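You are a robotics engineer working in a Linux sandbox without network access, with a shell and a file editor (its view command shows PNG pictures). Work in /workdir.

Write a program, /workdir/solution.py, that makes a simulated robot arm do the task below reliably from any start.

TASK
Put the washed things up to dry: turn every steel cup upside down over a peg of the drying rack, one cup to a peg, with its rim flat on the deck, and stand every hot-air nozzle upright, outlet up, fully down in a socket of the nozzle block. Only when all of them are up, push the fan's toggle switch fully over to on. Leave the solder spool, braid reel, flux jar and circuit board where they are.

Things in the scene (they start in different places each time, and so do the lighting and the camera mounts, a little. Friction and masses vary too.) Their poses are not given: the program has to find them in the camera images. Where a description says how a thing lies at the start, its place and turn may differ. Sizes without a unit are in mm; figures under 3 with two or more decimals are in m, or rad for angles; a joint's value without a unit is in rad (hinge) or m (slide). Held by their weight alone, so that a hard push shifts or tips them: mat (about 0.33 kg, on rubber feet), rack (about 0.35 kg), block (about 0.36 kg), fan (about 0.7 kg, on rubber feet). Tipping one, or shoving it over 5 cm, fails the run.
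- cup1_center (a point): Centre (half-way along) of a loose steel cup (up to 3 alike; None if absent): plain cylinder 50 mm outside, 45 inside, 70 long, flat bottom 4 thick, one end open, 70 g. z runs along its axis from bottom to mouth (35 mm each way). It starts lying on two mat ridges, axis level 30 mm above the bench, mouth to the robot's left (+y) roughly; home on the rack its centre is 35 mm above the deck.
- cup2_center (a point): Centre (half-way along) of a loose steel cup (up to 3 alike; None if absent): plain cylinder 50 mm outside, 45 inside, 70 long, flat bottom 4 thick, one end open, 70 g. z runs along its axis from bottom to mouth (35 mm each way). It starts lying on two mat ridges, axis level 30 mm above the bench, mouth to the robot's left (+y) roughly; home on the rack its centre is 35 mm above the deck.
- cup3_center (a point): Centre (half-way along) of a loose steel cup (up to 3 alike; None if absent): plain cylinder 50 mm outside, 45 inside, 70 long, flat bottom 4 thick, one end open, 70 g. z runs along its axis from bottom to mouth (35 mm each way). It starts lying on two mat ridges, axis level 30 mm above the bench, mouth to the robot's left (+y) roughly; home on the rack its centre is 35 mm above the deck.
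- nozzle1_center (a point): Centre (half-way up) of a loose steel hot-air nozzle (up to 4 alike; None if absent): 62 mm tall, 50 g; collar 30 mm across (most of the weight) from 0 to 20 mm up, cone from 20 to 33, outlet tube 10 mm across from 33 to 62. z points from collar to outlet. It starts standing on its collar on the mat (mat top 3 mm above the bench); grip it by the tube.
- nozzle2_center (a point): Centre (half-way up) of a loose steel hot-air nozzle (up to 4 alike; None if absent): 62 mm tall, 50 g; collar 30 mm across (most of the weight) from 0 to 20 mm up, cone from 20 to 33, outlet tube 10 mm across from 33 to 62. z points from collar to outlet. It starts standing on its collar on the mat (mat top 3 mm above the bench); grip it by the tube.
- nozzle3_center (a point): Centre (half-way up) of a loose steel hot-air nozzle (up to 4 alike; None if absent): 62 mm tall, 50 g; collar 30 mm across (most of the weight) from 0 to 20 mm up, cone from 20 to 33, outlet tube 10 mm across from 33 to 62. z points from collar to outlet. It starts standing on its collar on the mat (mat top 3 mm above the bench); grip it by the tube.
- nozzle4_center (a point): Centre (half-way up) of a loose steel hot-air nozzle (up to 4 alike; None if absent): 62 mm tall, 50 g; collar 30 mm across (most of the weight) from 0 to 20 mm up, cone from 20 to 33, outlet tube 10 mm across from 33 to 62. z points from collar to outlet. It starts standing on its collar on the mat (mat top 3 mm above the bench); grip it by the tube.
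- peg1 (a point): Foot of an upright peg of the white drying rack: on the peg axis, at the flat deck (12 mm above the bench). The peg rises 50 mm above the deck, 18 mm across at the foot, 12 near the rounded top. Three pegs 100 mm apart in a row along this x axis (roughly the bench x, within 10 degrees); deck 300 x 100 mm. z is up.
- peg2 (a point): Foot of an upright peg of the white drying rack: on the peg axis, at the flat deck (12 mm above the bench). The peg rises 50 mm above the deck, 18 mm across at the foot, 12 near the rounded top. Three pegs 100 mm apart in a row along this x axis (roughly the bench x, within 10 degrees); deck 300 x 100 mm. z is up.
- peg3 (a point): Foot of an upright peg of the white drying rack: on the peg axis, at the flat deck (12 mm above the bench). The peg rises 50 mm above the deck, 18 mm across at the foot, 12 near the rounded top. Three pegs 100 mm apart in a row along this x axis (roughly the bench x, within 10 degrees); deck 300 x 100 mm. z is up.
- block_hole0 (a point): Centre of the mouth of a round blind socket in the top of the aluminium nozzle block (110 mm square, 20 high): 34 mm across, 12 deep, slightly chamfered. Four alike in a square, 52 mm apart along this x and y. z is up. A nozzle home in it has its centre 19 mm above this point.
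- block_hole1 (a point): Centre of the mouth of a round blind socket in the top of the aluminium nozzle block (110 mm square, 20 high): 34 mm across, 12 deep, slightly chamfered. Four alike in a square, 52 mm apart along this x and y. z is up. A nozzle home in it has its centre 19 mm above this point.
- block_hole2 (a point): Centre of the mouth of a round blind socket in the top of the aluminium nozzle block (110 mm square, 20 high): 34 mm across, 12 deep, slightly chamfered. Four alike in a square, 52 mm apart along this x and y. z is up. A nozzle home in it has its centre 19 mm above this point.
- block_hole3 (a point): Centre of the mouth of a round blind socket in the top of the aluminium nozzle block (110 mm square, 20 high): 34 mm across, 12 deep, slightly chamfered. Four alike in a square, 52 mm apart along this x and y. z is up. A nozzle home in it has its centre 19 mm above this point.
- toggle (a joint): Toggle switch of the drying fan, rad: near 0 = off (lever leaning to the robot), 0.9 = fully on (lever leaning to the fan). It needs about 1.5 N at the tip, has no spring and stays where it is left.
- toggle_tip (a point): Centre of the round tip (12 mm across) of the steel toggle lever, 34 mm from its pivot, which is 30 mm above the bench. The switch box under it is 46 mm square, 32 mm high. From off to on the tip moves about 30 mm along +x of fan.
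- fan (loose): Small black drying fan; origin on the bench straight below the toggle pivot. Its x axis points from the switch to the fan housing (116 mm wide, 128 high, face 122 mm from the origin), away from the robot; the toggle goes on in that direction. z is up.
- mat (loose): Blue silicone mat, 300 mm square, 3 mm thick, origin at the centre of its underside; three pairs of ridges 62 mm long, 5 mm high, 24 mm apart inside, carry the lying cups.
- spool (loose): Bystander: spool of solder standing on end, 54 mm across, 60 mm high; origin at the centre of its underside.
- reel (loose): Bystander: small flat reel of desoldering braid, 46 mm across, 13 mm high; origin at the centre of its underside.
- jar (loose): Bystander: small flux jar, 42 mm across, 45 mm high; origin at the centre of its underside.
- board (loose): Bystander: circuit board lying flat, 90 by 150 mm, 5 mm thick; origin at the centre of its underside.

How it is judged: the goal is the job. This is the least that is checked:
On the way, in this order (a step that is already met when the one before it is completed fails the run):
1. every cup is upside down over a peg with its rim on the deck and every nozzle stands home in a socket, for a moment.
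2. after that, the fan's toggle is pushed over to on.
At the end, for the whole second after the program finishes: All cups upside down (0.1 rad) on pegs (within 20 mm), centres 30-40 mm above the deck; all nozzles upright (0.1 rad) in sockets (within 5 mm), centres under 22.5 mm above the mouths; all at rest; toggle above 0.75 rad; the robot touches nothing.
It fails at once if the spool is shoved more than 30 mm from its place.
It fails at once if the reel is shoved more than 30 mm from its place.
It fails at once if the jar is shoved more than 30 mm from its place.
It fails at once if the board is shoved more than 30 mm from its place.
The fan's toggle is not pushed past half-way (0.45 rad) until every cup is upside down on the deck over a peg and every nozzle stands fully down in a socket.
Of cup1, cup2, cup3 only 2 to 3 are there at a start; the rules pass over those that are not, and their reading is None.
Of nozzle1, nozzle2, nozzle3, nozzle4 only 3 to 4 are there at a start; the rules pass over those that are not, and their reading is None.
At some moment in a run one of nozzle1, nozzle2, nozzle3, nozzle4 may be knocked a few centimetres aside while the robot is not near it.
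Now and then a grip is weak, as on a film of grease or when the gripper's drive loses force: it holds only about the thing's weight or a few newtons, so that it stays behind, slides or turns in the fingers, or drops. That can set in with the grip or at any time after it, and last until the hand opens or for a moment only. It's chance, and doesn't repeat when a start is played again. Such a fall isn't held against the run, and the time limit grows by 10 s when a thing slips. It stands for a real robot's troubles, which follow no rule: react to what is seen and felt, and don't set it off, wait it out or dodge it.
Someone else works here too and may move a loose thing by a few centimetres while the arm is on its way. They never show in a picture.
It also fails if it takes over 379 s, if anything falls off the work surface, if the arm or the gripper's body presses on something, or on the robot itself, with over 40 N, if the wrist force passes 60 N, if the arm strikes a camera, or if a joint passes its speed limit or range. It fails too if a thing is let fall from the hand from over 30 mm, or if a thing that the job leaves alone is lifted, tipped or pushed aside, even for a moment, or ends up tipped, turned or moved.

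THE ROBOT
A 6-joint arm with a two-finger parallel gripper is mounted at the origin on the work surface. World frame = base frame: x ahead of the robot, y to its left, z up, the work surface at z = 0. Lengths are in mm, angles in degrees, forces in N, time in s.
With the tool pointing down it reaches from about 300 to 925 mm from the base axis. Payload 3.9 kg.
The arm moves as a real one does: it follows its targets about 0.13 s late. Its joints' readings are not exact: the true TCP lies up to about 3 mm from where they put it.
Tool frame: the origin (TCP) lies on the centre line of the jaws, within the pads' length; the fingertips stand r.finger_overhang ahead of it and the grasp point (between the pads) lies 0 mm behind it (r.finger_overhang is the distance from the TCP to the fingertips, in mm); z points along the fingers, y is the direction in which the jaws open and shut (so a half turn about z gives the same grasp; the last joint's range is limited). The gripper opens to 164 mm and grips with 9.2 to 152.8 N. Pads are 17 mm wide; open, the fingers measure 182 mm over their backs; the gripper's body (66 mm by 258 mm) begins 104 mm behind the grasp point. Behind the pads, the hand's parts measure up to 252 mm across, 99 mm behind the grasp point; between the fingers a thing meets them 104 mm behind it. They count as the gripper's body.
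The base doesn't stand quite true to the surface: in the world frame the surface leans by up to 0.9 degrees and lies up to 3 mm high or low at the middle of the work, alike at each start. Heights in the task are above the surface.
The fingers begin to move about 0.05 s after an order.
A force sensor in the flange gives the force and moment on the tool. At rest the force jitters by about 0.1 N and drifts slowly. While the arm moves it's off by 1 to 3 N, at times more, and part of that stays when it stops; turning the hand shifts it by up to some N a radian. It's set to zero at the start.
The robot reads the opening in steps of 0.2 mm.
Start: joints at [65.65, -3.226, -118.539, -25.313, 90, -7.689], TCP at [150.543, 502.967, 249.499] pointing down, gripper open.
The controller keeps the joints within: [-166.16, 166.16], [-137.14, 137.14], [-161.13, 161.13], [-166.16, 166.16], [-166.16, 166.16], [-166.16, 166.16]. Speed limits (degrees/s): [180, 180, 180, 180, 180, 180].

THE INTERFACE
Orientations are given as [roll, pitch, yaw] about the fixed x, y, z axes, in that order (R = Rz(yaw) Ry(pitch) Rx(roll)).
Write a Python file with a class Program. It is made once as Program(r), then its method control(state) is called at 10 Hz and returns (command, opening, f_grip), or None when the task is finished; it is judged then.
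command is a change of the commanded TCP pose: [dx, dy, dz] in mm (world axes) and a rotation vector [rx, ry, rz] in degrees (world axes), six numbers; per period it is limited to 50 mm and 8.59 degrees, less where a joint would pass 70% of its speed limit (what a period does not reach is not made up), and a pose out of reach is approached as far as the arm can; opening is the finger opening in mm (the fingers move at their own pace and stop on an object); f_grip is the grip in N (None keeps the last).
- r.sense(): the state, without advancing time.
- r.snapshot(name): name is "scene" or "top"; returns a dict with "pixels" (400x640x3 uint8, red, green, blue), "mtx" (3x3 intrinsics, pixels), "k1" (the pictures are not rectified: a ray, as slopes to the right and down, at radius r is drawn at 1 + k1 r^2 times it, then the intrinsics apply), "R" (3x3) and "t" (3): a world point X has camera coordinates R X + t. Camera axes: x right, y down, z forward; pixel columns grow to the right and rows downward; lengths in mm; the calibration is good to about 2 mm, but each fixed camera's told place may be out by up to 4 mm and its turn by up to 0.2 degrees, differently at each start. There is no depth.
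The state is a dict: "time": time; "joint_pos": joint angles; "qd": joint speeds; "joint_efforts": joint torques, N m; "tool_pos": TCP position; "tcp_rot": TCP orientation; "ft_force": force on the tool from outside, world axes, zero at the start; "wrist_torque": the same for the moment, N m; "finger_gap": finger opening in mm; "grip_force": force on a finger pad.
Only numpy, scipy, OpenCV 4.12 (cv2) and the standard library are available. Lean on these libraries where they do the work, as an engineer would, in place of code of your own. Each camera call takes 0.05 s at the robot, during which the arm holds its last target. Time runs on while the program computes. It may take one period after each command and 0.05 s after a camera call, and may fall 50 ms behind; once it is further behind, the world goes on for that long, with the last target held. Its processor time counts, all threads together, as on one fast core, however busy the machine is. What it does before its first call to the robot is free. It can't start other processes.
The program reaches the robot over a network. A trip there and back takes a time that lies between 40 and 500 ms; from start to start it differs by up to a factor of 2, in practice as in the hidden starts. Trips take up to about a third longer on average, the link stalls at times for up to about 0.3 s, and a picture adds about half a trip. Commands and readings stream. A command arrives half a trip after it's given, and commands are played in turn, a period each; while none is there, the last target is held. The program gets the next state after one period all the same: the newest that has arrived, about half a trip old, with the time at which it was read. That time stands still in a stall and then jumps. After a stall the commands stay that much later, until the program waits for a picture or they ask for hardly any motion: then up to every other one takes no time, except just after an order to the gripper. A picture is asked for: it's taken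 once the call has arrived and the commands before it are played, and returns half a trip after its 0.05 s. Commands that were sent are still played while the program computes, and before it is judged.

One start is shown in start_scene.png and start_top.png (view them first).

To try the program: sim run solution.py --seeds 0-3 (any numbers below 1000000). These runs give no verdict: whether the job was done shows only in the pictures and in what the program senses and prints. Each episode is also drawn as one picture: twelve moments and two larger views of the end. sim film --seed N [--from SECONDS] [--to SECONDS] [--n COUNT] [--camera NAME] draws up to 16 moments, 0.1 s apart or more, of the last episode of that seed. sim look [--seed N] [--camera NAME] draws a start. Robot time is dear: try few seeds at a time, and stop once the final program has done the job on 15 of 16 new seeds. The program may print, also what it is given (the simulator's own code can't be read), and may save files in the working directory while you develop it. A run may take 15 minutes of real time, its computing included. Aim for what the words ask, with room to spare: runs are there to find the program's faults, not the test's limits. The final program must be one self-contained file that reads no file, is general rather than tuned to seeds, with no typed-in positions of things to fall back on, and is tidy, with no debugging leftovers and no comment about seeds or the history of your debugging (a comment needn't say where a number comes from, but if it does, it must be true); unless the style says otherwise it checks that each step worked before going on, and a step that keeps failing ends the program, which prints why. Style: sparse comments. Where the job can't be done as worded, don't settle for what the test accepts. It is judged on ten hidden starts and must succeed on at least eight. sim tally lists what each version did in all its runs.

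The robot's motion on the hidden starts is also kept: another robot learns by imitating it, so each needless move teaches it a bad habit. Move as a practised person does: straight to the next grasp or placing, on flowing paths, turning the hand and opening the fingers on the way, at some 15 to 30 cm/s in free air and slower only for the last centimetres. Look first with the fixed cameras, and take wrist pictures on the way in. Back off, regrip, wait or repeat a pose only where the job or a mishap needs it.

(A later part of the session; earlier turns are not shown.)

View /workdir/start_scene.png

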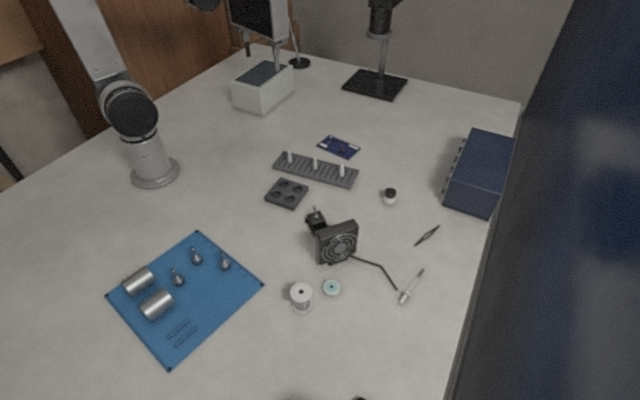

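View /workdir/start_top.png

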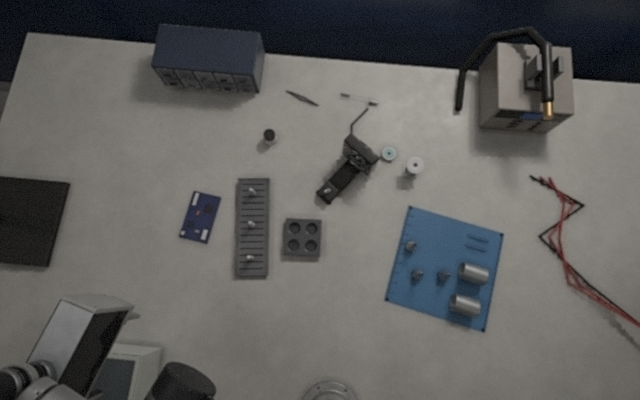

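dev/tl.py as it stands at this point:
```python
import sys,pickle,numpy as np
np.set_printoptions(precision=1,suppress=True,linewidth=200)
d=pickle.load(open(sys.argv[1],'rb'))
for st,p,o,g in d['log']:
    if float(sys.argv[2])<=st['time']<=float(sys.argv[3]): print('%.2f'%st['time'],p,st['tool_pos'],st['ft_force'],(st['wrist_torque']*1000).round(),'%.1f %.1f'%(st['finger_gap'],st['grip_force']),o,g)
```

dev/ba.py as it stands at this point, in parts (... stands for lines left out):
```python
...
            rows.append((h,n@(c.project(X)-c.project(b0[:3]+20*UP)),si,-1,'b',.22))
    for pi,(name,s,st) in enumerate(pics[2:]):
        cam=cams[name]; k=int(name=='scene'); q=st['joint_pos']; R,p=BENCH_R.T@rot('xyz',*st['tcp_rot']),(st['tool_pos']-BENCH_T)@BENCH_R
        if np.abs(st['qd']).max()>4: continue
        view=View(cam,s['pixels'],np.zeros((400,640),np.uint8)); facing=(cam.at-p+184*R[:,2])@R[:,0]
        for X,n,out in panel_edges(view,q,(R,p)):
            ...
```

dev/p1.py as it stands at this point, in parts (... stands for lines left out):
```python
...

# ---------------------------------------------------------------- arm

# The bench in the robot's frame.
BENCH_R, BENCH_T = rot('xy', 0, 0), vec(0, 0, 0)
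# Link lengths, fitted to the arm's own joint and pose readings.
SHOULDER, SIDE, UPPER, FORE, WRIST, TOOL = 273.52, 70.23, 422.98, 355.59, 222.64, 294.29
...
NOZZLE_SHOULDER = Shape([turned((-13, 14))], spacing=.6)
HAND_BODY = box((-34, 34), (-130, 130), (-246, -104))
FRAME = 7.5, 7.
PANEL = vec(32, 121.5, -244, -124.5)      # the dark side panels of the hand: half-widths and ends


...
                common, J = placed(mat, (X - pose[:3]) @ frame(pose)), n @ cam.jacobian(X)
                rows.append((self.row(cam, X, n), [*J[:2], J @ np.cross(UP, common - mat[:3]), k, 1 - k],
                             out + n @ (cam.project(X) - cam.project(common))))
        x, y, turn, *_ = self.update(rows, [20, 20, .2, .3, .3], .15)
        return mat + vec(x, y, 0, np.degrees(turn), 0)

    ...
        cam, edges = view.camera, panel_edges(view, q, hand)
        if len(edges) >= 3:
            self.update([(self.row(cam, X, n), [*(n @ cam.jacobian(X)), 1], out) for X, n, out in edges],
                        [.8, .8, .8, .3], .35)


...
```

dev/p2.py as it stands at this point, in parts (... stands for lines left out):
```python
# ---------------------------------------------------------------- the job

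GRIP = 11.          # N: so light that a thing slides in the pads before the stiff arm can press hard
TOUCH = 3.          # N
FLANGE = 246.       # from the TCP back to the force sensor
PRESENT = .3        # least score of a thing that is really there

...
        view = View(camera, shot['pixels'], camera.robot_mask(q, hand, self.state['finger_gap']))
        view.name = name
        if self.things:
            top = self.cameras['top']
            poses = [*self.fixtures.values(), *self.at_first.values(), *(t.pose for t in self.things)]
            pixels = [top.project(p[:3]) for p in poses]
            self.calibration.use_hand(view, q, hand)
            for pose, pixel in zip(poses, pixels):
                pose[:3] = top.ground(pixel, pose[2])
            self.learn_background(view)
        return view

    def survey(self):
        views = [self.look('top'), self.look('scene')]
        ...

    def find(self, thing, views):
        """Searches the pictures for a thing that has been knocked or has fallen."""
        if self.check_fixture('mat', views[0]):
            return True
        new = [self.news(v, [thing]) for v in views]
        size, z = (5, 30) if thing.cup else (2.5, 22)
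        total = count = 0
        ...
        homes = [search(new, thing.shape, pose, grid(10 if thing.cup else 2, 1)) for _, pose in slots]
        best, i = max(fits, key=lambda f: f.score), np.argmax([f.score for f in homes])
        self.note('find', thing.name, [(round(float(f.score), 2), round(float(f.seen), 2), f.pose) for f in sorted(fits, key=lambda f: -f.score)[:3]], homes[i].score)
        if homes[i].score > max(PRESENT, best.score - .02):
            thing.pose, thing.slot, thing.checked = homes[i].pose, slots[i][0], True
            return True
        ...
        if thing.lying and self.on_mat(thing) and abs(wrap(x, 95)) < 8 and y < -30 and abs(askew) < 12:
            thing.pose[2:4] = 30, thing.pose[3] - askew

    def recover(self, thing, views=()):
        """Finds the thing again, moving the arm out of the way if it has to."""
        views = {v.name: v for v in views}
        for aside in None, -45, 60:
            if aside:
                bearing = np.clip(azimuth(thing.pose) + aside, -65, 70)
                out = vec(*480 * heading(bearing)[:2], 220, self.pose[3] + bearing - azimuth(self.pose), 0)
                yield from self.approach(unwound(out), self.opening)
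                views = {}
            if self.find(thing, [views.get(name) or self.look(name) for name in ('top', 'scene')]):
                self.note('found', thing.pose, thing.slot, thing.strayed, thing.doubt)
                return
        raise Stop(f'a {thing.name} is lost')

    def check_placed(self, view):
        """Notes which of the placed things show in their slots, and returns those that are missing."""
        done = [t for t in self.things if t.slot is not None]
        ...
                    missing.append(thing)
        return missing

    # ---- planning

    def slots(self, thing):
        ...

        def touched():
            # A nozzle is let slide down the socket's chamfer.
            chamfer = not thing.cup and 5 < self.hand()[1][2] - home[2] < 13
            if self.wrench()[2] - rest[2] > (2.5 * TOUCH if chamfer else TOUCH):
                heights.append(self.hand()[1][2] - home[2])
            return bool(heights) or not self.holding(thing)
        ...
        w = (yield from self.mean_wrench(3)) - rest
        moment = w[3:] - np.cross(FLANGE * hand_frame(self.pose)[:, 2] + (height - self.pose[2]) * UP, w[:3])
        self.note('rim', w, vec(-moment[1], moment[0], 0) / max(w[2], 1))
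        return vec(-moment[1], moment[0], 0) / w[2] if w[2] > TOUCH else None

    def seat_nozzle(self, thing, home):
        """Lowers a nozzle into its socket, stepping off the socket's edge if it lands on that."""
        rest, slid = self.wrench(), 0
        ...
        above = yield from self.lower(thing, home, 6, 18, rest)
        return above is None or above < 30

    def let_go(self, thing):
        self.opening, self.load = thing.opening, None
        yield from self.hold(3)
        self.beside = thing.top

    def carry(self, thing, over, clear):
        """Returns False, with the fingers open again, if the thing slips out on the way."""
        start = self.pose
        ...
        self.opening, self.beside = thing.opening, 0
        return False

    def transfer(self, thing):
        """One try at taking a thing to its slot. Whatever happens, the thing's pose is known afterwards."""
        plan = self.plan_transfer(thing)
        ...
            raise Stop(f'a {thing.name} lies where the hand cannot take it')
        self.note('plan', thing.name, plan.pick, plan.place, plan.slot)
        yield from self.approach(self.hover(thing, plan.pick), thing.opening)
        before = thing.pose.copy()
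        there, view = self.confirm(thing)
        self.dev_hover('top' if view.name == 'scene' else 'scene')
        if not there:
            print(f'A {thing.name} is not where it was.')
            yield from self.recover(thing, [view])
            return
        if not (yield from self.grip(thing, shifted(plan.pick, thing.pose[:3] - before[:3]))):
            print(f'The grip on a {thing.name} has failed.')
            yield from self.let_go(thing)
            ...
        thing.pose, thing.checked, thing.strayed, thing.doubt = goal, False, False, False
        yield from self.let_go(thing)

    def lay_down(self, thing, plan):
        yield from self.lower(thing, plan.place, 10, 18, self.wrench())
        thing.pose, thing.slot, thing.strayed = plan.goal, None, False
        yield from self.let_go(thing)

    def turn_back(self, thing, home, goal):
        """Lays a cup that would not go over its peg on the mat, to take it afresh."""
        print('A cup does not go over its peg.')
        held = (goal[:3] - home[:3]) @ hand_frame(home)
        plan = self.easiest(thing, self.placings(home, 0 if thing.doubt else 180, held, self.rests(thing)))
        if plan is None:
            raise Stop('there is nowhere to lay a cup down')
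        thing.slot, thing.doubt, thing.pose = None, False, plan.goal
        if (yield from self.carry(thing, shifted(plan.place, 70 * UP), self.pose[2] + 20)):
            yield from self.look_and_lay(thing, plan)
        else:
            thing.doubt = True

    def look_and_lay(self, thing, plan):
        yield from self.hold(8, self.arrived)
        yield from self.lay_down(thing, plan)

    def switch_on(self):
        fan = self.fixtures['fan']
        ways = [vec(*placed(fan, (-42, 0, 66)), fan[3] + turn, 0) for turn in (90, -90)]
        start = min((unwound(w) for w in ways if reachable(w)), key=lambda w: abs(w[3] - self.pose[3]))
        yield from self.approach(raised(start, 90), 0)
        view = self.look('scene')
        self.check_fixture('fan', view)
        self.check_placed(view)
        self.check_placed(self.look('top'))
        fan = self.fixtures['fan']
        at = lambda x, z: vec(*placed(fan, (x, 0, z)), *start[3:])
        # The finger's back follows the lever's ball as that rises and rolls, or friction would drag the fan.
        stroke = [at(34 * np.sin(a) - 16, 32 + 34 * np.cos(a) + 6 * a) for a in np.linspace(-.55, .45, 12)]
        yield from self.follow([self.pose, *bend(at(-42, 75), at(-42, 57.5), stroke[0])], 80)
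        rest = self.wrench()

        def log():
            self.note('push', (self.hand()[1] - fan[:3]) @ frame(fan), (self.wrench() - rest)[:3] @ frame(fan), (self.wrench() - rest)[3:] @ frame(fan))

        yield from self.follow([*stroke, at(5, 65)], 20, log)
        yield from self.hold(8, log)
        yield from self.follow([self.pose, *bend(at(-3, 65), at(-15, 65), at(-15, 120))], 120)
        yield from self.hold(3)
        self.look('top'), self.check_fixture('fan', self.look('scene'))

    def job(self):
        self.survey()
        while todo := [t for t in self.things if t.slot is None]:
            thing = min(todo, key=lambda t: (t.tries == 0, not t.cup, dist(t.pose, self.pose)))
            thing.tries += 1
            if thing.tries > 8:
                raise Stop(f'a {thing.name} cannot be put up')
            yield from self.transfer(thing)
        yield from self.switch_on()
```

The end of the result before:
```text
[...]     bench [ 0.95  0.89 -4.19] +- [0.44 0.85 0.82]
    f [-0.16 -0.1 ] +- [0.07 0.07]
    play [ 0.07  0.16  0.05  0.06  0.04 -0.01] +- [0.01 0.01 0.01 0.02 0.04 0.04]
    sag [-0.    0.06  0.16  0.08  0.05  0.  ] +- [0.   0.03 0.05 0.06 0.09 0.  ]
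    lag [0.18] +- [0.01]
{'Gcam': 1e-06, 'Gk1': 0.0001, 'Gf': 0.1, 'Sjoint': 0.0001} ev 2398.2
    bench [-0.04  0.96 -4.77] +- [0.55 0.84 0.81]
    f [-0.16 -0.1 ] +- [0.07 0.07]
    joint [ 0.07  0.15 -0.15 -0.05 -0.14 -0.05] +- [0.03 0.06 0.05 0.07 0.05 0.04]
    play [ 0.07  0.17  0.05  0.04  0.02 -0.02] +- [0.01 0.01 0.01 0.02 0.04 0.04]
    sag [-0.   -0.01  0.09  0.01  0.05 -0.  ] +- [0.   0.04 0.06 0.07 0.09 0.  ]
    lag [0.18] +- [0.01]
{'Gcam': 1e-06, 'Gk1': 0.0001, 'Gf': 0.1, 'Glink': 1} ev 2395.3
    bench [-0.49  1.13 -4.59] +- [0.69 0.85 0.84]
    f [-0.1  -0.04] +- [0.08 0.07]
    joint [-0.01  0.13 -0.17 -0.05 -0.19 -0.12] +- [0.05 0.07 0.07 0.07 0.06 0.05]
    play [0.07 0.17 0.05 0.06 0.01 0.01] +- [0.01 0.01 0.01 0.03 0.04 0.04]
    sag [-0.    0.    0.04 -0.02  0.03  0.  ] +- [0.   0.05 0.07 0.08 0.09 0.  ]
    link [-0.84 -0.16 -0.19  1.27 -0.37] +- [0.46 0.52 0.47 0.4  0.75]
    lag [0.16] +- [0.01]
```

```bash
cd /workdir; sed -i "s/if np.abs(st\['qd'\]).max()>4: continue/if np.abs(st['qd']).max()>globals().get('QD',4): continue/" dev/ba.py; X="NOTOUCH=1;QD=.5" python3 dev/ba.py | head -45; python3 dev/tl.py data/r_33501.pkl 28.8 31.5
```

```text
{'Gcam': 1e-06, 'Gk1': 0.0001, 'Gf': 0.1} ev 1736.8
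    panel [ 0.9  -0.73  2.14  2.82] +- [0.3  0.36 0.6  0.65]
    bench [ 0.51  0.68 -4.28] +- [0.69 0.85 0.85]
    f [ 0.   -0.01] +- [0.08 0.08]
    pbias [-0.13 -0.13] +- [0.13 0.11]
    mbias [0.08 0.13] +- [0.05 0.05]
    joint [ 0.03  0.1  -0.03  0.08 -0.11 -0.08] +- [0.05 0.07 0.07 0.08 0.07 0.06]
    blk [-0.94] +- [0.43]
    play [-0.02  0.05  0.02 -0.03 -0.03 -0.04] +- [0.02 0.03 0.04 0.05 0.07 0.06]
    sag [-0.   -0.02  0.03  0.04  0.02 -0.  ] +- [0.   0.06 0.08 0.09 0.1  0.  ]
    lag [0.05] +- [0.08]
    b 80 med -0.01 mad 0.11 out 0.00
    m 320 med 0.00 mad 0.06 out 0.00
    sceneLback 2 med 0.01 mad 0.14 out 0.00
    sceneLfront 15 med -0.05 mad 0.16 out 0.00
    sceneLside 27 med -0.02 mad 0.08 out 0.00
    sceneVback 2 med -0.06 mad 0.09 out 0.00
    sceneVfront 13 med -0.01 mad 0.11 out 0.00
    sceneVside 21 med 0.04 mad 0.16 out 0.00
    topLback 8 med -0.02 mad 0.12 out 0.00
    topLfront 13 med 0.07 mad 0.17 out 0.00
    topLside 20 med -0.01 mad 0.06 out 0.00
    topVback 1 med 0.11 mad 0.17 out 0.00
    topVside 20 med -0.02 mad 0.12 out 0.00
    touch 1 med -0.28 mad 0.42 out 0.00
    79029 [ 3.    2.07 -0.09  0.03 -0.06 -0.05 -0.48 -2.17  3.41  0.18  0.06 -0.06  0.    0.   -0.08  0.05 -0.02  0.   -0.07 -0.02]
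    101550 [-1.7   3.61 -0.98  0.15  0.07 -0.02  0.57 -1.18  0.42  0.01  0.04  0.01 -0.    0.    0.01 -0.    0.    0.   -0.   -0.  ]
    33501 [-0.55 -0.61 -0.77 -0.01  0.12 -0.16 -0.56  1.09  1.87  0.04  0.09  0.18 -0.    0.    0.02 -0.05  0.05  0.04  0.01 -0.03]
    127092 [-0.1  -0.31 -0.82  0.03  0.01 -0.08  0.6  -0.32  0.07 -0.01 -0.01  0.09 -0.    0.    0.   -0.01 -0.   -0.01  0.02  0.01]
    40095 [-0.09 -1.11  1.39 -0.07 -0.01 -0.02 -0.9   0.32 -0.53  0.03 -0.07  0.09  0.   -0.    0.02 -0.01 -0.01  0.   -0.01 -0.03]
    123578 [ 3.04 -0.12 -1.78 -0.02 -0.11  0.08 -0.78  0.65 -0.18  0.14 -0.07  0.02 -0.   -0.    0.04  0.04 -0.02 -0.    0.01  0.04]
{'Gcam': 1e-06, 'Gk1': 0.0001, 'Gf': 0.1, 'Gplay': 0.0001} ev 1727.2
    bench [ 0.43  0.76 -4.17] +- [0.66 0.85 0.84]
    f [ 0.02 -0.01] +- [0.08 0.08]
    joint [ 0.02  0.1  -0.01  0.1  -0.11 -0.11] +- [0.04 0.07 0.07 0.08 0.07 0.06]
    sag [-0.   -0.02  0.03  0.05  0.02 -0.  ] +- [0.   0.06 0.07 0.09 0.09 0.  ]
    lag [0.06] +- [0.08]
{'Gcam': 1e-06, 'Gk1': 0.0001, 'Gf': 0.1, 'Gplay': 0.0001, 'Gsag': 0.0001} ev 1725.5
    bench [ 0.35  0.78 -4.22] +- [0.65 0.85 0.82]
    f [ 0.02 -0.02] +- [0.08 0.08]
    joint [ 0.02  0.09 -0.03  0.12 -0.11 -0.1 ] +- [0.04 0.06 0.06 0.08 0.07 0.06]
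    lag [0.06] +- [0.08]
{'Gcam': 1e-06, 'Gk1': 0.0001, 'Gf': 0.1, 'Gjoint': 0.0001} ev 1739.1
    bench [ 1.31  0.56 -3.87] +- [0.53 0.85 0.82]
    f [-0. -0.] +- [0.08 0.08]
28.80 [518.    1.3 124.  114.6  18.2] [488.9 171.3 123.9] [1.4 1.1 0.6] [1332.  126.   35.] 34.1 0.0 34 0
28.84 [522.9 -25.5 124.  117.4  15.7] [490.9 160.1 124. ] [1.4 1.7 1.1] [1309.  127.   34.] 34.1 0.0 34 0
29.02 [527.8 -52.3 124.  120.3  13.1] [499.6 110.7 124.1] [1.4 1.3 1.8] [1127.  197.   46.] 34.1 0.0 34 0
29.12 [532.7 -79.2 123.9 123.1  10.6] [503.9  86.  124.2] [1.7 0.6 0.6] [1021.  243.   41.] 34.1 0.0 34 0
29.22 [ 537.6 -106.   123.1  125.9    8.1] [508.6  59.  124.2] [0.9 0.1 0.9] [910. 240.  22.] 34.1 0.0 34 0
29.28 [ 542.4 -132.7  120.8  128.7    5.6] [511.8  41.2 124.3] [ 1.1 -1.2  1.1] [828. 252.  29.] 34.1 0.0 34 0
29.40 [ 547.  -157.8  116.3  131.4    3.2] [517.4   9.8 124.5] [ 2.3 -0.5  1. ] [699. 252.  29.] 34.1 0.0 34 0
29.52 [ 550.5 -176.7  109.4  133.4    1.4] [522.7 -23.6 124.3] [ 1.5 -0.7 -0.1] [592. 312.   3.] 34.1 0.0 34 0
29.62 [ 552.5 -188.1  100.3  134.6    0.4] [527.8 -50.4 124.7] [3.3 0.1 1.2] [441. 184.  29.] 34.1 0.0 34 0
29.73 [ 553.2 -191.7   92.   135.     0. ] [532.7 -77.2 124.5] [ 3.2 -0.9  0.6] [370. 148.  15.] 34.1 0.0 34 0
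29.78 [ 553.3 -192.1   89.   135.     0. ] [535.6 -92.8 124.1] [ 4.  -1.7  1.7] [275. 127.  11.] 34.1 0.0 34 0
29.86 [ 553.3 -192.2   86.8  135.     0. ] [ 539.3 -112.9  123.1] [ 3.  -1.6  1.7] [178.  95.  -7.] 34.1 0.0 34 0
31.12 [ 553.3 -192.3   80.   135.     0. ] [ 553.3 -191.9   89.2] [ 3.8 -1.   0.1] [ -45. -127.    3.] 34.1 0.0 34 0
31.22 [ 553.3 -192.4   70.   135.     0. ] [ 553.3 -191.9   89.2] [ 4.  -0.7  0.2] [ -43. -129.   -1.] 34.1 0.0 34 0
31.31 [ 553.3 -192.5   63.2  135.     0. ] [ 553.3 -191.9   89.2] [ 3.6 -1.1 -0.1] [ -40. -133.   -3.] 34.1 0.0 34 0
31.43 [ 553.3 -192.5   61.   135.     0. ] [ 553.3 -192.    89.1] [ 4.  -0.8  0.3] [ -33. -117.   -8.] 34.1 0.0 34 0
```

```bash
cd /workdir; python3 - <<'E'
s=open('dev/ba.py').read()
s=s[:s.index("solve(1,")]+"""b=dict(Gcam=[e/100]*12,Gk1=[e]*2,Gf=[e]*2,Gplay=[e]*6,Gsag=[e]*6,Glag=[e],Gpbias=[e]*2,Sjoint=[.04]*6)
solve(1,**b,Gjoint=[e]*6);solve(1,**b)
"""
open('dev/ba.py','w').write(s)
E
X="QD=.5" python3 dev/ba.py | grep -v mad
```

```text
{'Gcam': 1e-06, 'Gk1': 0.0001, 'Gf': 0.0001, 'Gplay': 0.0001, 'Gsag': 0.0001, 'Glag': 0.0001, 'Gpbias': 0.0001, 'Sjoint': 0.04, 'Gjoint': 0.0001} ev 1734.0
    panel [ 1.07 -1.15  3.18  3.35] +- [0.2  0.12 0.41 0.35]
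    bench [ 1.14  1.65 -5.25] +- [0.46 0.73 0.54]
    mbias [0.05 0.13] +- [0.04 0.04]
    blk [-0.63] +- [0.37]
    79029 [ 2.68  2.38 -0.13  0.01 -0.03 -0.08 -0.99 -2.58  2.97  0.16  0.08 -0.09  0.    0.   -0.04  0.03 -0.02  0.01 -0.03 -0.01]
    101550 [-2.18  3.84 -0.93  0.14  0.09  0.04  0.39 -1.4   0.24  0.01  0.04  0.02 -0.    0.    0.01  0.    0.   -0.    0.   -0.  ]
    33501 [-0.45 -0.58 -0.7   0.02  0.16 -0.14 -1.17  1.12  1.04  0.06  0.1   0.17 -0.    0.    0.   -0.02  0.02  0.02 -0.01 -0.01]
    127092 [-0.38  0.32 -0.6   0.01  0.05 -0.06  0.2  -0.41 -0.23 -0.02  0.    0.07 -0.   -0.    0.    0.   -0.    0.    0.   -0.01]
    40095 [-0.58 -0.97  1.29 -0.06  0.01 -0.03 -1.27  0.65 -0.6  -0.01 -0.05  0.09  0.   -0.    0.01 -0.   -0.01  0.   -0.01 -0.02]
    123578 [ 2.73  0.45 -1.8  -0.02 -0.09  0.09 -1.39  1.19 -1.7   0.13 -0.04 -0.01 -0.   -0.    0.01  0.03 -0.03  0.01  0.    0.01]
{'Gcam': 1e-06, 'Gk1': 0.0001, 'Gf': 0.0001, 'Gplay': 0.0001, 'Gsag': 0.0001, 'Glag': 0.0001, 'Gpbias': 0.0001, 'Sjoint': 0.04} ev 1723.9
    panel [ 1.09 -1.15  2.25  2.28] +- [0.21 0.12 0.49 0.45]
    bench [ 0.16  1.25 -5.33] +- [0.57 0.73 0.53]
    mbias [0.08 0.15] +- [0.04 0.04]
    joint [ 0.01  0.12 -0.04  0.11 -0.11 -0.12] +- [0.04 0.06 0.06 0.08 0.06 0.06]
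    blk [-0.63] +- [0.36]
    79029 [ 2.84  1.97  0.03  0.03 -0.05 -0.08 -1.1  -2.45  3.31  0.18  0.06 -0.09  0.    0.   -0.04  0.02 -0.02  0.   -0.03 -0.01]
    101550 [-1.73  3.8  -0.5   0.15  0.07  0.02  0.65 -1.07  0.47  0.02  0.04  0.01 -0.    0.    0.01 -0.    0.   -0.    0.   -0.  ]
    33501 [-0.32 -0.5  -0.55  0.01  0.15 -0.14 -1.02  1.15  1.95  0.06  0.08  0.17 -0.    0.    0.01 -0.03  0.03  0.01  0.   -0.01]
    127092 [-0.06 -0.22 -0.47  0.04  0.03 -0.07  0.27 -0.14  0.37 -0.01 -0.02  0.08 -0.    0.    0.   -0.01  0.   -0.    0.01  0.  ]
    40095 [-0.22 -0.91  1.39 -0.06 -0.   -0.03 -1.26  0.82 -0.4   0.02 -0.06  0.08  0.   -0.    0.01 -0.   -0.    0.   -0.   -0.01]
    123578 [ 2.94  0.3  -1.78 -0.02 -0.11  0.09 -1.19  1.34 -1.05  0.15 -0.05  0.   -0.   -0.    0.02  0.02 -0.02  0.01  0.01  0.01]
```

```bash
cd /workdir; python3 - <<'E'
s=open('dev/p1.py').read()
s=s.replace("""# The bench in the robot's frame.
BENCH_R, BENCH_T = rot('xy', 0, 0), vec(0, 0, 0)""","""# How the bench lies under the arm, measured by touch and with the cameras.
BENCH_R, BENCH_T = rot('xy', -.3, -.095), vec(0, 0, .3)""")
s=s.replace("PANEL = vec(32, 121.5, -244, -124.5)","PANEL = vec(33, 120.4, -240.8, -121.2)")
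s=s.replace("[.8, .8, .8, .3], .35)","[.5, .5, .5, .15], .2)").replace("[20, 20, .2, .3, .3], .15)","[20, 20, .2, .17, .17], .13)")
open('dev/p1.py','w').write(s)

s=open('dev/p2.py').read()
s=s.replace("TOUCH = 3.          # N\n","TOUCH, JAM = 3., 9.     # N\n")
s=s.replace('''            top = self.cameras['top']
            poses = [*self.fixtures.values(), *self.at_first.values(), *(t.pose for t in self.things)]
            pixels = [top.project(p[:3]) for p in poses]
            self.calibration.use_hand(view, q, hand)
            for pose, pixel in zip(poses, pixels):
                pose[:3] = top.ground(pixel, pose[2])
            self.learn_background(view)
        return view
''','''            if np.abs(self.state['qd']).max() < .6:
                self.calibrate(view)
            self.learn_background(view)
        return view

    def calibrate(self, view):
        """Corrects the cameras from a picture of the hand at rest, and with them all that they have placed."""
        top = self.cameras['top']
        poses = [*self.fixtures.values(), *self.at_first.values(), *(t.pose for t in self.things)]
        pixels = [top.project(p[:3]) for p in poses]
        self.calibration.use_hand(view, self.state['joint_pos'], self.hand())
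        self.note('calib', view.name, top.ground(pixels[2], 0) - poses[2][:3])
        for pose, pixel, at in zip(poses, pixels, [p[2] for p in poses]):
            pose[:3] = top.ground(pixel, at)

    def steady(self, thing):
        """With the first thing of a kind the hand comes fully to rest, to calibrate on."""
        first = not any(t.cup == thing.cup and t.slot is not None for t in self.things if t is not thing)
        yield from self.hold(3 if first or STEADY else 0)
        return first
''')
s=s.replace('''        if self.check_fixture('mat', views[0]):
            return True
''','''        before = thing.pose
        for name in self.fixtures:
            self.check_fixture(name, views[0])
        if dist(thing.pose, before) > 3 and self.sharpen(thing, views[0]):
            return True
''')
s=s.replace("        if homes[i].score > max(PRESENT, best.score - .02):","""        rival = best.score - (.02 if dist(best.pose, homes[i].pose) < 40 else .15)
        if homes[i].score > max(.6 * PRESENT, rival):""")
a=s.index("    def check_placed("); b=s.index("    # ---- planning")
s=s[:a]+'''    def check_placed(self, view, again=False):
        """Notes which of the placed things show in their slots, and returns those that do not."""
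        done = [t for t in self.things if t.slot is not None and t is not self.load]
        due = [t for t in done if (again or not t.checked)
               and unhidden(view.hidden, outline(view.camera, t.shape, t.pose)[0]).mean() > .8]
        if not due:
            return []
        for name in {'rack' if t.cup else 'block' for t in due}:
            self.check_fixture(name, view)
        new, missing = self.news(view, done), []
        for thing in due:
            home = search([new], thing.shape, thing.pose, grid(12, 2) if thing.cup else grid(2, 1))
            near = search([new], thing.shape, thing.pose, grid(20, 2))
            self.note('placed', view.name, thing.name, thing.slot, home.score, near.score, home.seen, home.pose - thing.pose)
            thing.checked = home.score > max(.5 * PRESENT, near.score - .15)
            if not thing.checked:
                missing.append(thing)
            elif thing.cup:
                thing.pose = home.pose
        return missing

    def all_up(self, view):
        """Makes sure that every thing has been seen in its slot, and finds again those that are not."""
        missing = self.check_placed(view, again=True)
        unseen = lambda: [t for t in self.things if not t.checked and t not in missing]
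        if unseen():
            missing += self.check_placed(self.look('top'))
        if unseen():
            yield from self.stand_aside(self.fixtures['block'], -45)
            missing += self.check_placed(self.look('scene'))
        for thing in {*missing, *unseen()}:
            print(f'A {thing.name} does not show in its place.')
            thing.slot = None
            yield from self.recover(thing)
        return all(t.slot is not None for t in self.things)

'''+s[b:]
s=s.replace('''                bearing = np.clip(azimuth(thing.pose) + aside, -65, 70)
                out = vec(*480 * heading(bearing)[:2], 220, self.pose[3] + bearing - azimuth(self.pose), 0)
                yield from self.approach(unwound(out), self.opening)
''','''                yield from self.stand_aside(thing.pose, aside)
''')
s=s.replace('''    def recover(self, thing''','''    def stand_aside(self, place, angle):
        bearing = np.clip(azimuth(place) + angle, -65, 70)
        yaw = bearing - np.clip(joints_for(self.pose)[5], -140, 140)
        yield from self.approach(unwound(vec(*480 * heading(bearing)[:2], 200, yaw, 0)), self.opening)

    def recover(self, thing''')
s=s.replace("chamfer = not thing.cup and 5 < self.hand()[1][2] - home[2] < 13","chamfer = not thing.cup and 3 < self.hand()[1][2] - home[2] < 13").replace("(2.5 * TOUCH if chamfer else TOUCH)","(JAM if chamfer else TOUCH)")
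s=s.replace("/ w[2] if w[2] > TOUCH else None","/ w[2] if w[2] > JAM else None")
a=s.index("    def seat_nozzle("); b=s.index("    def let_go(")
s=s[:a]+'''    def seat_nozzle(self, thing, home, goal):
        """Lowers a nozzle into its socket, stepping off the socket's edge if it lands on that."""
        rest, slid = self.wrench(), 0
        for attempt in range(5):
            above = yield from self.lower(thing, home, 16, 7 if attempt else 13, rest)
            if above is None or above < 6 or not self.holding(thing):
                return above is not None and self.holding(thing)
            side = yield from self.contact_side(rest, 20)
            if side is None:
                continue
            give = max(home[2] + above - self.hand()[1][2], 0)
            slid += give
            if slid > 9:
                break
            side -= (goal - home)[:3] * (1, 1, 0) if home[4] else 0
            step = -3.2 * side / max(np.linalg.norm(side), 1)
            self.aim += step / 2
            home = shifted(home, step - give * UP)
            lifted = raised(self.pose, self.hand()[1][2] + 2.5)
            yield from self.follow([self.pose, lifted, shifted(lifted, step)], 25)
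            yield from self.hold(8, lambda: self.wrench()[2] - rest[2] < 1.5)
        return False

    def meets_peg(self, home):
        """Feels whether a cup's lower end is its closed one."""
        rest = self.wrench()
        path = [self.pose, shifted(home, 58 * UP), shifted(home, 38 * UP)]
        return (yield from self.follow(path, 15, lambda: self.wrench()[2] - rest[2] > TOUCH))

    def correct_for_slip(self, thing, view, home):
        """The hand pose that brings a held cup home, if the cup has slid or turned in the pads."""
        plane = np.array([heading(home[3]), UP])
        pose = vec(*thing.pose[:3], home[3], 180)

        def seek(views):
            as_gripped = search(views, CUP, pose, grid(6, 2, plane))
            best = max((search(views, CUP, pose + vec(0, 0, 0, 0, turn), grid(24, 3, plane))
                        for turn in range(-45, 46, 15)), key=lambda f: f.score)
            self.note('held', as_gripped.score, best.score, best.seen, best.pose - pose)
            return best if best.score > as_gripped.score + .1 else None

        views = [self.news(view, [thing])]
        if not seek(views) or not (best := seek(views + [self.news(self.look('top'), [thing])])):
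            return home
        print('A cup has moved in the fingers.')
        place = home + vec(0, 0, 0, 0, np.clip(home[4] + 180 - best.pose[4], -60, 60) - home[4])
        goal = self.slots(thing)[thing.slot]
        place[:3] = goal[:3] - hand_frame(place) @ ((best.pose[:3] - self.pose[:3]) @ hand_frame(self.pose))
        return place if reachable(place) else home

'''+s[b:]
s=s.replace('''        before = thing.pose.copy()
        there, view = self.confirm(thing)
''','''        before = thing.pose.copy()
        yield from self.steady(thing)
        there, view = self.confirm(thing)
''')
a=s.index("        if not (yield from self.grip(thing, shifted"); b=s.index("    def lay_down(")
s=s[:a]+'''        self.check_placed(view)
        pick = shifted(plan.pick, thing.pose[:3] - before[:3])
        pick[3] += thing.pose[3] - before[3]
        if not (yield from self.grip(thing, pick)):
            print(f'The grip on a {thing.name} has failed.')
            yield from self.let_go(thing)
        elif (yield from self.carry(thing, plan, 64 if thing.cup else 34)):
            yield from (self.lay_down if plan.slot is None else self.put_up)(thing, plan)

    def put_up(self, thing, plan):
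        thing.slot = plan.slot
        first = yield from self.steady(thing)
        view = self.look('scene')
        if first and thing.cup:
            self.look('top')
        self.dev_hover()
        if not self.holding(thing):
            yield from self.dropped(thing)
            return
        self.check_fixture('rack' if thing.cup else 'block', view)
        goal = self.slots(thing)[plan.slot]
        home = shifted(plan.place, goal[:3] - plan.goal[:3])
        if thing.cup:
            home = self.correct_for_slip(thing, view, home)
            if abs(home[4] - self.pose[4]) > 1:
                yield from self.follow([self.pose, shifted(home, 64 * UP)], 100)
            above = 50 if thing.doubt and (yield from self.meets_peg(home)) else (
                yield from self.lower(thing, home, 6, 18, self.wrench()))
            if above is not None and above > 35 and self.holding(thing):
                yield from self.turn_back(thing, home, goal)
                return
            felt = above is not None and above < 12
        else:
            felt = yield from self.seat_nozzle(thing, shifted(home, self.aim), goal)
        thing.pose, thing.checked, thing.strayed, thing.doubt = goal, False, False, False
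        yield from self.let_go(thing)
        if not felt:
            print(f'A {thing.name} was not felt to reach its place.')
            yield from self.approach(raised(self.pose, thing.top + 60), self.opening)
            thing.slot = None
            yield from self.recover(thing)

'''+s[b:]
a=s.index("    def carry("); b=s.index("    def transfer(")
s=s[:a]+'''    def carry(self, thing, plan, height):
        """Takes the held thing to that height above its goal; returns False if it slips out on the way."""
        start, over = self.pose, shifted(plan.place, height * UP)
        clear = max(start[2] + 5, min(start[2] + 52, 115))

        def slipping():
            weak = self.state['grip_force'] < .6 * GRIP and dist(self.pose, start) < 5 and self.pose[2] > start[2] + 15
            return weak or not self.holding(thing)

        if (yield from self.travel(over, clear, 140, 56, slipping)):
            yield from self.follow([self.pose, raised(self.pose, max(self.pose[2], clear))], 150)
            yield from self.hold(8, lambda: not self.holding(thing) or self.arrived())
            if self.holding(thing):
                yield from self.travel(over, clear, 140, 56, lambda: not self.holding(thing))
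        if self.holding(thing):
            self.load, thing.pose = thing, shifted(plan.goal, height * UP)
        elif dist(self.pose, start) < 130 and dist(thing.pose, start) < 40:
            print(f'A {thing.name} has stayed behind.')
            self.opening, self.beside = thing.opening, 0
        else:
            yield from self.dropped(thing)
        return self.holding(thing) and self.load is thing

    def dropped(self, thing):
        print(f'A {thing.name} has fallen.')
        self.opening, self.beside, self.load = thing.opening, 0, None
        thing.pose, thing.slot, thing.doubt = vec(*self.pose[:3], *thing.pose[3:]), None, thing.cup
        yield from self.hold(10)
        yield from self.recover(thing)

'''+s[b:]
a=s.index("    def lay_down(")
s=s[:a]+'''    def lay_down(self, thing, plan):
        yield from self.hold(8, self.arrived)
        yield from self.lower(thing, plan.place, 10, 18, self.wrench())
        thing.pose, thing.strayed = plan.goal, False
        yield from self.let_go(thing)

    def turn_back(self, thing, home, goal):
        """Lays a cup that would not go over its peg on the mat, to take it afresh."""
        print('A cup does not go over its peg.')
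        held = (goal[:3] - home[:3]) @ hand_frame(home)
        plan = self.easiest(thing, self.placings(home, 0 if thing.doubt else 180, held, self.rests(thing)))
        if plan is None:
            raise Stop('there is nowhere to lay a cup down')
        thing.slot, thing.doubt, self.load = None, not thing.doubt, None
        if (yield from self.carry(thing, plan, 70)):
            yield from self.lay_down(thing, plan)

    def toggle_stroke(self, side, beyond=0.):
        """Hand poses from before the lever to on. The fingers' edges lean with the lever and bear on its ball."""
        fan, poses = self.fixtures['fan'], []
        for angle in np.r_[np.linspace(-.75, .45, 16), .45]:
            lean, swing = np.interp(angle, (-.45, .45), (0, .42)), max(angle, -.45)
            x = 34 * np.sin(swing) + 40 * (angle - swing) - 14.5 * np.cos(lean) + 3 * np.sin(lean)
            z = 30 + 34 * np.cos(swing) + 14.5 * np.sin(lean) + 3 * np.cos(lean) + 5 * min(swing, 0)
            poses.append(vec(*placed(fan, (x, 0, z)), fan[3] + 90 - 90 * side, side * np.degrees(lean)))
        poses[-1] = shifted(poses[-1], beyond * heading(fan[3]))
        return [p + unwound(poses[0]) - poses[0] for p in poses]

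    def switch_on(self):
        """Returns False, with the switch untouched, if a thing turns out not to be up."""
        sides = [s for s in (1, -1) if all(map(reachable, self.toggle_stroke(s)[::4]))]
        if not sides:
            raise Stop('the toggle is out of reach')
        side = min(sides, key=lambda s: abs(self.toggle_stroke(s)[0][3] - self.pose[3]))
        hover = lambda: raised(self.toggle_stroke(side)[0], 92)
        yield from self.approach(hover(), 0)
        view = self.look('scene')
        self.check_fixture('fan', view)
        if not (yield from self.all_up(view)):
            return False
        if dist(self.pose, hover()) > 8:
            yield from self.approach(hover(), 0)
        stroke = self.toggle_stroke(side, 7)
        fan = self.fixtures['fan']
        rest = self.wrench()

        def log():
            self.note('push', (self.hand()[1] - fan[:3]) @ frame(fan), (self.wrench() - rest)[:3] @ frame(fan), (self.wrench() - rest)[3:] @ frame(fan))

        yield from self.follow([*bend(self.pose, stroke[0], stroke[2]), *stroke[3:]], lambda P: np.where(P[:, 2] > 78, 80, 20), log)
        yield from self.hold(6, log)
        back = shifted(self.pose, -14 * heading(fan[3]))
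        yield from self.follow(bend(self.pose, back, vec(*back[:2], 125, back[3], 0)), 120)
        yield from self.hold(3)
        self.look('top'), self.check_fixture('fan', self.look('scene'))
        return True

    def job(self):
        self.survey()
        switched = False
        while not switched:
            while todo := [t for t in self.things if t.slot is None]:
                thing = min(todo, key=lambda t: (t.tries == 0, not t.cup, dist(t.pose, self.pose)))
                thing.tries += 1
                if thing.tries > 8:
                    raise Stop(f'a {thing.name} cannot be put up')
                yield from self.transfer(thing)
            switched = yield from self.switch_on()
'''
open('dev/p2.py','w').write(s)
E
mv data/r_* data/old/; (cat dev/p1.py dev/p2.py; echo "EXTRA=0;STEADY=1"; cat dev/wrap.py) > dev/run.py; sim run dev/run.py --seeds 6-9 | grep -v "fixture\|calib"
```

```text
seed 6: ran (82.64 s, 1.64 s of it while the program computed)
  peaks (forces smoothed over 0.04 s; joint_speed as a share of its limit): {'wrist_N': 24.2, 'joint_speed': 0.5}; upsets: ['nozzle1 knocked at 19.1 s']
  printed:
    5.6 sharpen cup 0.13 0.97 [ 1.75 -0.25  0.    0.    0.  ]
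    11.1 held 0.85 0.85 0.39 [0. 0. 0. 0. 0.]
    12.7 touch cup [np.float64(0.23528536916345644)] [383.37 303.28  47.76  73.08  45.  ] [   -0.78    -0.72     7.31 -1409.25   911.09  -205.03]
    17.1 sharpen cup 0.14 0.91 [0.25 1.   0.   0.   0.  ]
    17.1 placed top cup 0 0.51 0.51 1.0 [-2. -6.  0.  0.  0.]
    22.3 held 0.77 0.76 0.41 [0. 0. 3. 0. 0.]
    24.0 touch cup [np.float64(0.0008703378718237786)] [583.66 306.56  47.76  73.08  45.  ] [   -1.42    -0.62     9.74 -1740.38  1125.22  -358.89]
    27.4 confirm scene nozzle 0.33 1.0 [-1.5 -0.9  0.   0.   0. ]
    27.4 placed scene cup 2 0.5 0.5 1.0 [ 6. -8.  0.  0.  0.]
    32.5 touch nozzle [np.float64(10.781266652515953)] [433.35 199.95  66.   120.     0.  ] [ -1.71   1.98  11.92 414.75 563.82  -0.93]
    33.1 rim [ -0.68   3.32  11.47 645.9  417.36   7.86] [-18.67 -29.8    0.  ]
    35.5 touch nozzle [np.float64(3.717337482502259)] [435.05 202.66  61.86 120.     0.  ] [  -1.51   -2.51   11.67 -801.74  634.16    0.57]
    38.2 confirm scene nozzle 0.11 1.0 [14.7  2.2  0.   0.   0. ]
    A nozzle is not where it was.
    The block has been moved.
    38.6 find nozzle [(0.68, 1.0, array([485.2,  53.2,  31. ,   0. ,   0. ])), (0.52, 1.0, array([475.  ,  67.  ,  15.  , 125.25,  90.  ])), (0.51, 0.58, array([415.8, 288.2,  27. , 201.5,  90. ]))] 0.21
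    38.6 found [485.2  53.2  31.    0.    0. ] None True False
    40.9 confirm scene nozzle 0.65 1.0 [ 2.7 -2.3  0.   0.   0. ]
    47.0 touch nozzle [np.float64(0.04414109807404998)] [489.66 193.    66.   135.     0.  ] [  -2.33   -1.28   10.36 -180.27  691.48   -0.72]
    49.9 confirm scene nozzle 0.36 1.0 [-0.2 -0.7  0.   0.   0. ]
    55.9 touch nozzle [np.float64(-0.6831498713829376)] [437.38 141.59  66.   135.     0.  ] [ -1.76  -0.56   4.64 -83.15 346.58 -22.44]
    59.1 confirm scene nozzle 0.58 1.0 [-2.9  1.6  0.   0.   0. ]
    The block has been moved.
    59.1 placed scene nozzle 3 0.07 0.17 0.82 [-1.  2.  0.  0.  0.]
    59.1 placed scene nozzle 1 0.11 0.19 1.0 [-2.  2.  0.  0.  0.]
    The block has been moved.
    64.7 touch nozzle [np.float64(10.191981300037227)] [488.39 139.34  66.   135.     0.  ] [  0.15   0.85  12.85 -79.47   9.9   13.18]
    65.3 rim [    5.03     1.41    23.45   198.02 -1257.71    -0.27] [-9.82 -9.32  0.  ]
    67.0 touch nozzle [np.float64(11.058238386917438)] [490.71 141.54  64.11 135.     0.  ] [   1.05   -2.79    9.84 -867.72 -133.16   32.5 ]
    67.7 rim [   2.77   -2.22   13.61 -815.22 -513.88   26.21] [-22.59 -11.44   0.  ]
    69.5 touch nozzle [np.float64(11.410254977500145)] [493.56 142.99  62.13 135.     0.  ] [  -0.17   -2.44    9.34 -738.72  161.61   30.05]
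    70.1 rim [   1.     -0.05   -0.03 -147.86 -240.27   10.26] [ -54.45 -133.27    0.  ]
    71.2 touch nozzle [np.float64(2.8595139954756945)] [493.56 142.99  62.13 135.     0.  ] [   0.02    0.22    3.93 -143.53  -27.45   28.52]
    The block has been moved.
    74.9 placed top nozzle 3 0.22 0.26 1.0 [2. 2. 0. 0. 0.]
    74.9 placed top nozzle 1 0.22 0.27 1.0 [ 2. -1.  0.  0.  0.]
    74.9 placed top nozzle 0 0.28 0.28 1.0 [2. 0. 0. 0. 0.]
    74.9 placed top nozzle 2 0.27 0.27 1.0 [2. 2. 0. 0. 0.]
    The fan has been moved.
    /workdir/data/r_49896.pkl slow [(0.0, 0.69), (26.9, 0.17), (37.8, 0.4), (74.2, 0.14)]
seed 7: ran (72.21 s, 1.18 s of it while the program computed)
  peaks (forces smoothed over 0.04 s; joint_speed as a share of its limit): {'wrist_N': 22.55, 'joint_speed': 0.52}; upsets: ['nozzle2 knocked at 36.2 s']
  printed:
    6.0 sharpen cup 0.15 0.96 [ 0.75 -0.25  0.    0.    0.  ]
    11.4 held 0.59 0.7 0.43 [  2.09  11.82 -12.     0.    45.  ]
    11.9 held 0.58 0.62 0.36 [  0.   0.   0.   0. -15.]
    13.4 touch cup [np.float64(1.9890061683595448)] [525.42 234.16  47.76  79.98  45.  ] [   -1.42     0.96     7.57 -1303.79   524.8   -242.33]
    17.5 sharpen cup 0.13 0.91 [-1.    0.75  0.    0.    0.  ]
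    17.5 placed top cup 1 0.64 0.64 1.0 [ 4. -6.  0.  0.  0.]
    22.6 held 0.62 0.7 0.46 [ 2.09 11.82 -9.    0.   30.  ]
    24.3 touch cup [np.float64(-0.2124583475959696)] [625.35 227.19  47.76  79.98  45.  ] [  -1.3     0.13    5.15 -996.48  358.65 -247.48]
    27.6 confirm scene nozzle 0.42 1.0 [-2.5 -3.2  0.   0.   0. ]
    27.6 placed scene cup 2 0.63 0.63 1.0 [ 2. -2.  0.  0.  0.]
    32.5 touch nozzle [np.float64(10.75169279604404)] [511.81  76.79  66.   135.     0.  ] [ -3.24   3.03  15.23 629.21 775.1  -18.74]
    33.1 rim [ -0.51   0.63   1.82  18.37 174.73  -2.19] [-13.63 -92.31   0.  ]
    34.3 touch nozzle [np.float64(-0.39757802146162646)] [511.81  76.79  66.   135.     0.  ] [   0.5    -0.77    3.52 -192.46 -122.45    9.67]
    37.1 confirm scene nozzle 0.51 1.0 [-0.9 -0.7  0.   0.   0. ]
    The block has been moved.
    42.3 touch nozzle [np.float64(10.486429350682371)] [568.42  65.52  66.   135.     0.  ] [ -1.93   2.05  13.03 464.64 606.84  -4.65]
    42.9 rim [ 0.21 -0.14 -0.28 -1.57  1.65 -2.14] [-63.59  40.48   0.  ]
    44.3 touch nozzle [np.float64(-0.42004410903194866)] [568.42  65.52  66.   135.     0.  ] [ -0.59  -0.57   6.01 -71.89 275.96  -5.12]
    47.1 confirm scene nozzle 0.51 1.0 [-0.5  0.   0.   0.   0. ]
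    47.1 placed scene nozzle 1 0.26 0.29 1.0 [-2.  2.  0.  0.  0.]
    47.1 placed scene nozzle 3 0.21 0.21 1.0 [0. 2. 0. 0. 0.]
    52.9 touch nozzle [np.float64(-0.5718028582603409)] [512.61  17.82  66.   120.     0.  ] [ -1.78   0.58   7.03  92.68 496.5   -8.97]
    55.9 confirm scene nozzle 0.57 1.0 [-3.3 -1.8  0.   0.   0. ]
    62.0 touch nozzle [np.float64(-0.8694075078162484)] [564.55  13.74  66.   120.     0.  ] [ -0.82   0.34   3.66 -40.55 201.25  -7.81]
    64.3 placed scene nozzle 0 0.29 0.29 1.0 [-2.  0.  0.  0.  0.]
    64.3 placed scene nozzle 1 0.24 0.25 1.0 [-2. -1.  0.  0.  0.]
    64.3 placed scene nozzle 3 0.22 0.21 1.0 [-1. -2.  0.  0.  0.]
    64.3 placed scene nozzle 2 0.35 0.35 1.0 [ 2. -2.  0.  0.  0.]
    The fan has been moved.
    /workdir/data/r_28766.pkl slow [(0.0, 0.69), (10.5, 0.14), (27.1, 0.17)]
seed 8: ran (86.02 s, 1.87 s of it while the program computed)
  peaks (forces smoothed over 0.04 s; joint_speed as a share of its limit): {'wrist_N': 22.35, 'joint_speed': 0.5}; upsets: ['rack was moved 16 mm at 10.2 s', 'nozzle3 knocked at 15.1 s']
  printed:
    6.0 sharpen cup 0.12 0.96 [0.   0.75 0.   0.   0.  ]
    The rack has been moved.
    11.7 held 0.33 0.46 0.3 [  1.87   5.7   12.     0.   -30.  ]
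    12.2 held 0.33 0.33 0.42 [-0.93 -2.85  3.    0.    0.  ]
    14.2 touch cup [np.float64(-0.862597487475476)] [447.8  341.24  47.76  71.85  45.  ] [   -1.97    -0.94    11.97 -2319.83  1013.11  -349.29]
    18.6 sharpen cup 0.11 0.93 [-2.75 -0.5   0.    0.    0.  ]
    18.6 placed top cup 0 0.3 0.3 1.0 [ 6. 10.  0.  0.  0.]
    23.9 held 0.4 0.52 0.3 [  0.   0.   6.   0. -45.]
    24.2 held 0.44 0.45 0.48 [ -2.8   -8.55  24.     0.   -15.  ]
    25.8 touch cup [np.float64(1.0677588544851915)] [547.7  337.74  47.76  71.85  45.  ] [   -1.07     0.3      5.49 -1026.65   490.24  -237.8 ]
    30.3 sharpen cup 0.11 0.9 [-2.25  0.5   0.    0.    0.  ]
    30.3 placed top cup 1 0.61 0.61 1.0 [-2.  0.  0.  0.  0.]
    35.8 held 0.44 0.47 0.53 [  2.8    8.55 -12.     0.     0.  ]
    37.6 touch cup [np.float64(-0.8080317214012354)] [647.66 333.98  47.76  71.85  45.  ] [   -2.31    -0.34     8.75 -1609.97   847.01  -344.12]
    41.4 confirm scene nozzle 0.48 1.0 [-1.4  0.3  0.   0.   0. ]
    41.4 placed scene cup 2 0.48 0.48 1.0 [ 4. -4.  0.  0.  0.]
    46.8 touch nozzle [np.float64(11.155666272514992)] [487.25 216.12  66.   135.     0.  ] [ -2.57   0.98  15.3   57.16 754.65 -11.19]
    47.4 rim [  -4.02    2.76   21.16  591.18 1152.62    8.5 ] [  2.04 -10.75   0.  ]
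    50.5 touch nozzle [np.float64(1.8257145461849547)] [486.65 219.27  62.84 135.     0.  ] [  -0.02   -1.08    7.45 -338.2   130.85   13.4 ]
    53.8 confirm scene nozzle 0.54 1.0 [-2.5 -0.2  0.   0.   0. ]
    60.3 touch nozzle [np.float64(-0.7862286522221211)] [539.79 209.69  66.   135.     0.  ] [  -1.98   -0.36   10.12 -198.13  476.29   16.41]
    63.7 confirm scene nozzle 0.07 0.85 [7.4 9.9 0.  0.  0. ]
    A nozzle is not where it was.
    64.1 find nozzle [(0.54, 0.91, array([ 545. , -143.4,   34. ,    0. ,    0. ])), (0.4, 0.89, array([ 533.2 , -130.8 ,   18.  ,  133.25,   90.  ])), (0.38, 0.7, array([466.5 , 215.1 ,  35.  , 262.25,  90.  ]))] 0.27
    64.1 sharpen nozzle 0.11 1.0 [0.   2.25 0.   0.   0.  ]
    64.1 found [ 545.   -141.15   34.      0.      0.  ] None False False
    66.0 confirm scene nozzle 0.41 1.0 [-0.5 -2.   0.   0.   0. ]
    66.0 placed scene nozzle 3 0.53 0.52 1.0 [1. 2. 0. 0. 0.]
    71.2 touch nozzle [np.float64(9.707742703360083)] [482.33 165.38  66.   135.     0.  ] [ -2.61   1.91  10.04 378.79 743.49 -25.63]
    71.8 rim [ -2.04   2.52   9.56 388.06 486.85  -4.95] [ 12.43 -37.43   0.  ]
    74.2 touch nozzle [np.float64(3.527916802377135)] [481.32 168.41  61.74 135.     0.  ] [  -0.82   -1.18    9.66 -541.84  198.12   -9.87]
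    77.7 placed scene cup 2 0.5 0.5 1.0 [0. 0. 0. 0. 0.]
    The block has been moved.
    78.2 placed top nozzle 1 0.29 0.31 1.0 [1. 2. 0. 0. 0.]
    78.2 placed top nozzle 0 0.26 0.28 1.0 [2. 2. 0. 0. 0.]
    The fan has been moved.
    /workdir/data/r_114888.pkl slow [(0.0, 0.74), (10.8, 0.26), (41.0, 0.18), (63.2, 0.53), (65.6, 0.13), (77.3, 0.27)]
seed 9: ran (66.18 s, 1.38 s of it while the program computed)
  peaks (forces smoothed over 0.04 s; joint_speed as a share of its limit): {'wrist_N': 21.46, 'joint_speed': 0.5}; upsets: ['rack was moved 22 mm at 9.4 s', 'nozzle4 knocked at 37.9 s']
  printed:
    5.6 sharpen cup 0.12 1.0 [ 0.5  -0.25  0.    0.    0.  ]
    The rack has been moved.
    11.0 held 0.5 0.5 0.51 [ -0.43   2.97  -3.     0.   -15.  ]
    12.8 touch cup [np.float64(1.6403927917143477)] [483.93 286.39  47.76  98.25  45.  ] [   -2.35    -1.1      7.64 -1459.13    19.72  -319.1 ]
    16.8 sharpen cup 0.13 0.94 [0.25 0.25 0.   0.   0.  ]
    16.8 placed top cup 1 0.33 0.33 1.0 [12. 10.  0.  0.  0.]
    21.7 held 0.43 0.68 0.4 [  0.86  -5.94  24.     0.   -45.  ]
    22.2 held 0.43 0.54 0.3 [ -3.01  20.78   0.     0.   -45.  ]
    A cup has moved in the fingers.
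    24.4 touch cup [np.float64(1.6253185628215618)] [585.44 256.17  54.27  98.25  60.  ] [   -1.08    -1.82     7.77 -1669.71    57.76  -354.92]
    27.5 confirm scene nozzle 0.35 1.0 [ 1.5 -5.2  0.   0.   0. ]
    27.5 placed scene cup 2 0.26 0.26 1.0 [-6.  0.  0.  0.  0.]
    32.4 touch nozzle [np.float64(11.104930761383955)] [501.37 180.63  66.   120.     0.  ] [ -2.09   2.35  11.8  499.53 719.82 -10.07]
    33.0 rim [ 0.54 -0.55 -0.2   5.29  9.21 14.88] [-168.17  167.44    0.  ]
    34.3 touch nozzle [np.float64(0.26357642513964663)] [501.37 180.63  66.   120.     0.  ] [   0.     -0.94    4.72 -196.13  173.44   26.73]
    37.0 confirm scene nozzle 0.37 1.0 [ 2.6 -2.4  0.   0.   0. ]
    The block has been moved.
    37.0 placed scene nozzle 1 0.29 0.29 1.0 [-2.  2.  0.  0.  0.]
    42.1 touch nozzle [np.float64(11.110438463564847)] [557.95 169.89  66.   135.     0.  ] [ -2.57   0.79  14.92 206.77 569.91 -11.4 ]
    42.6 rim [  -4.61    1.92   21.24  415.08 1133.94   -3.68] [10.97 -7.26  0.  ]
    45.8 touch nozzle [np.float64(1.5784348907189383)] [555.29 171.66  62.28 135.     0.  ] [  -0.22   -1.05    7.72 -226.55  186.76   17.91]
    48.9 confirm scene nozzle 0.45 1.0 [ 0.2 -0.7  0.   0.   0. ]
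    48.9 placed scene nozzle 3 0.38 0.4 1.0 [-2.  2.  0.  0.  0.]
    55.1 touch nozzle [np.float64(-0.4460563198679637)] [501.16 122.58  66.   120.     0.  ] [-0.29  0.02  4.02 -0.02 32.08 -2.46]
    58.4 placed scene nozzle 0 0.62 0.62 1.0 [ 1. -2.  0.  0.  0.]
    The fan has been moved.
    /workdir/data/r_98645.pkl slow [(0.0, 0.71), (10.1, 0.23), (21.2, 0.21), (27.1, 0.17)]
seed 6 drawn, picture: /workdir/pics/film_37_6.png
seed 7 drawn, picture: /workdir/pics/film_37_7.png
seed 8 drawn, picture: /workdir/pics/film_37_8.png
seed 9 drawn, picture: /workdir/pics/film_37_9.png
4 run
```

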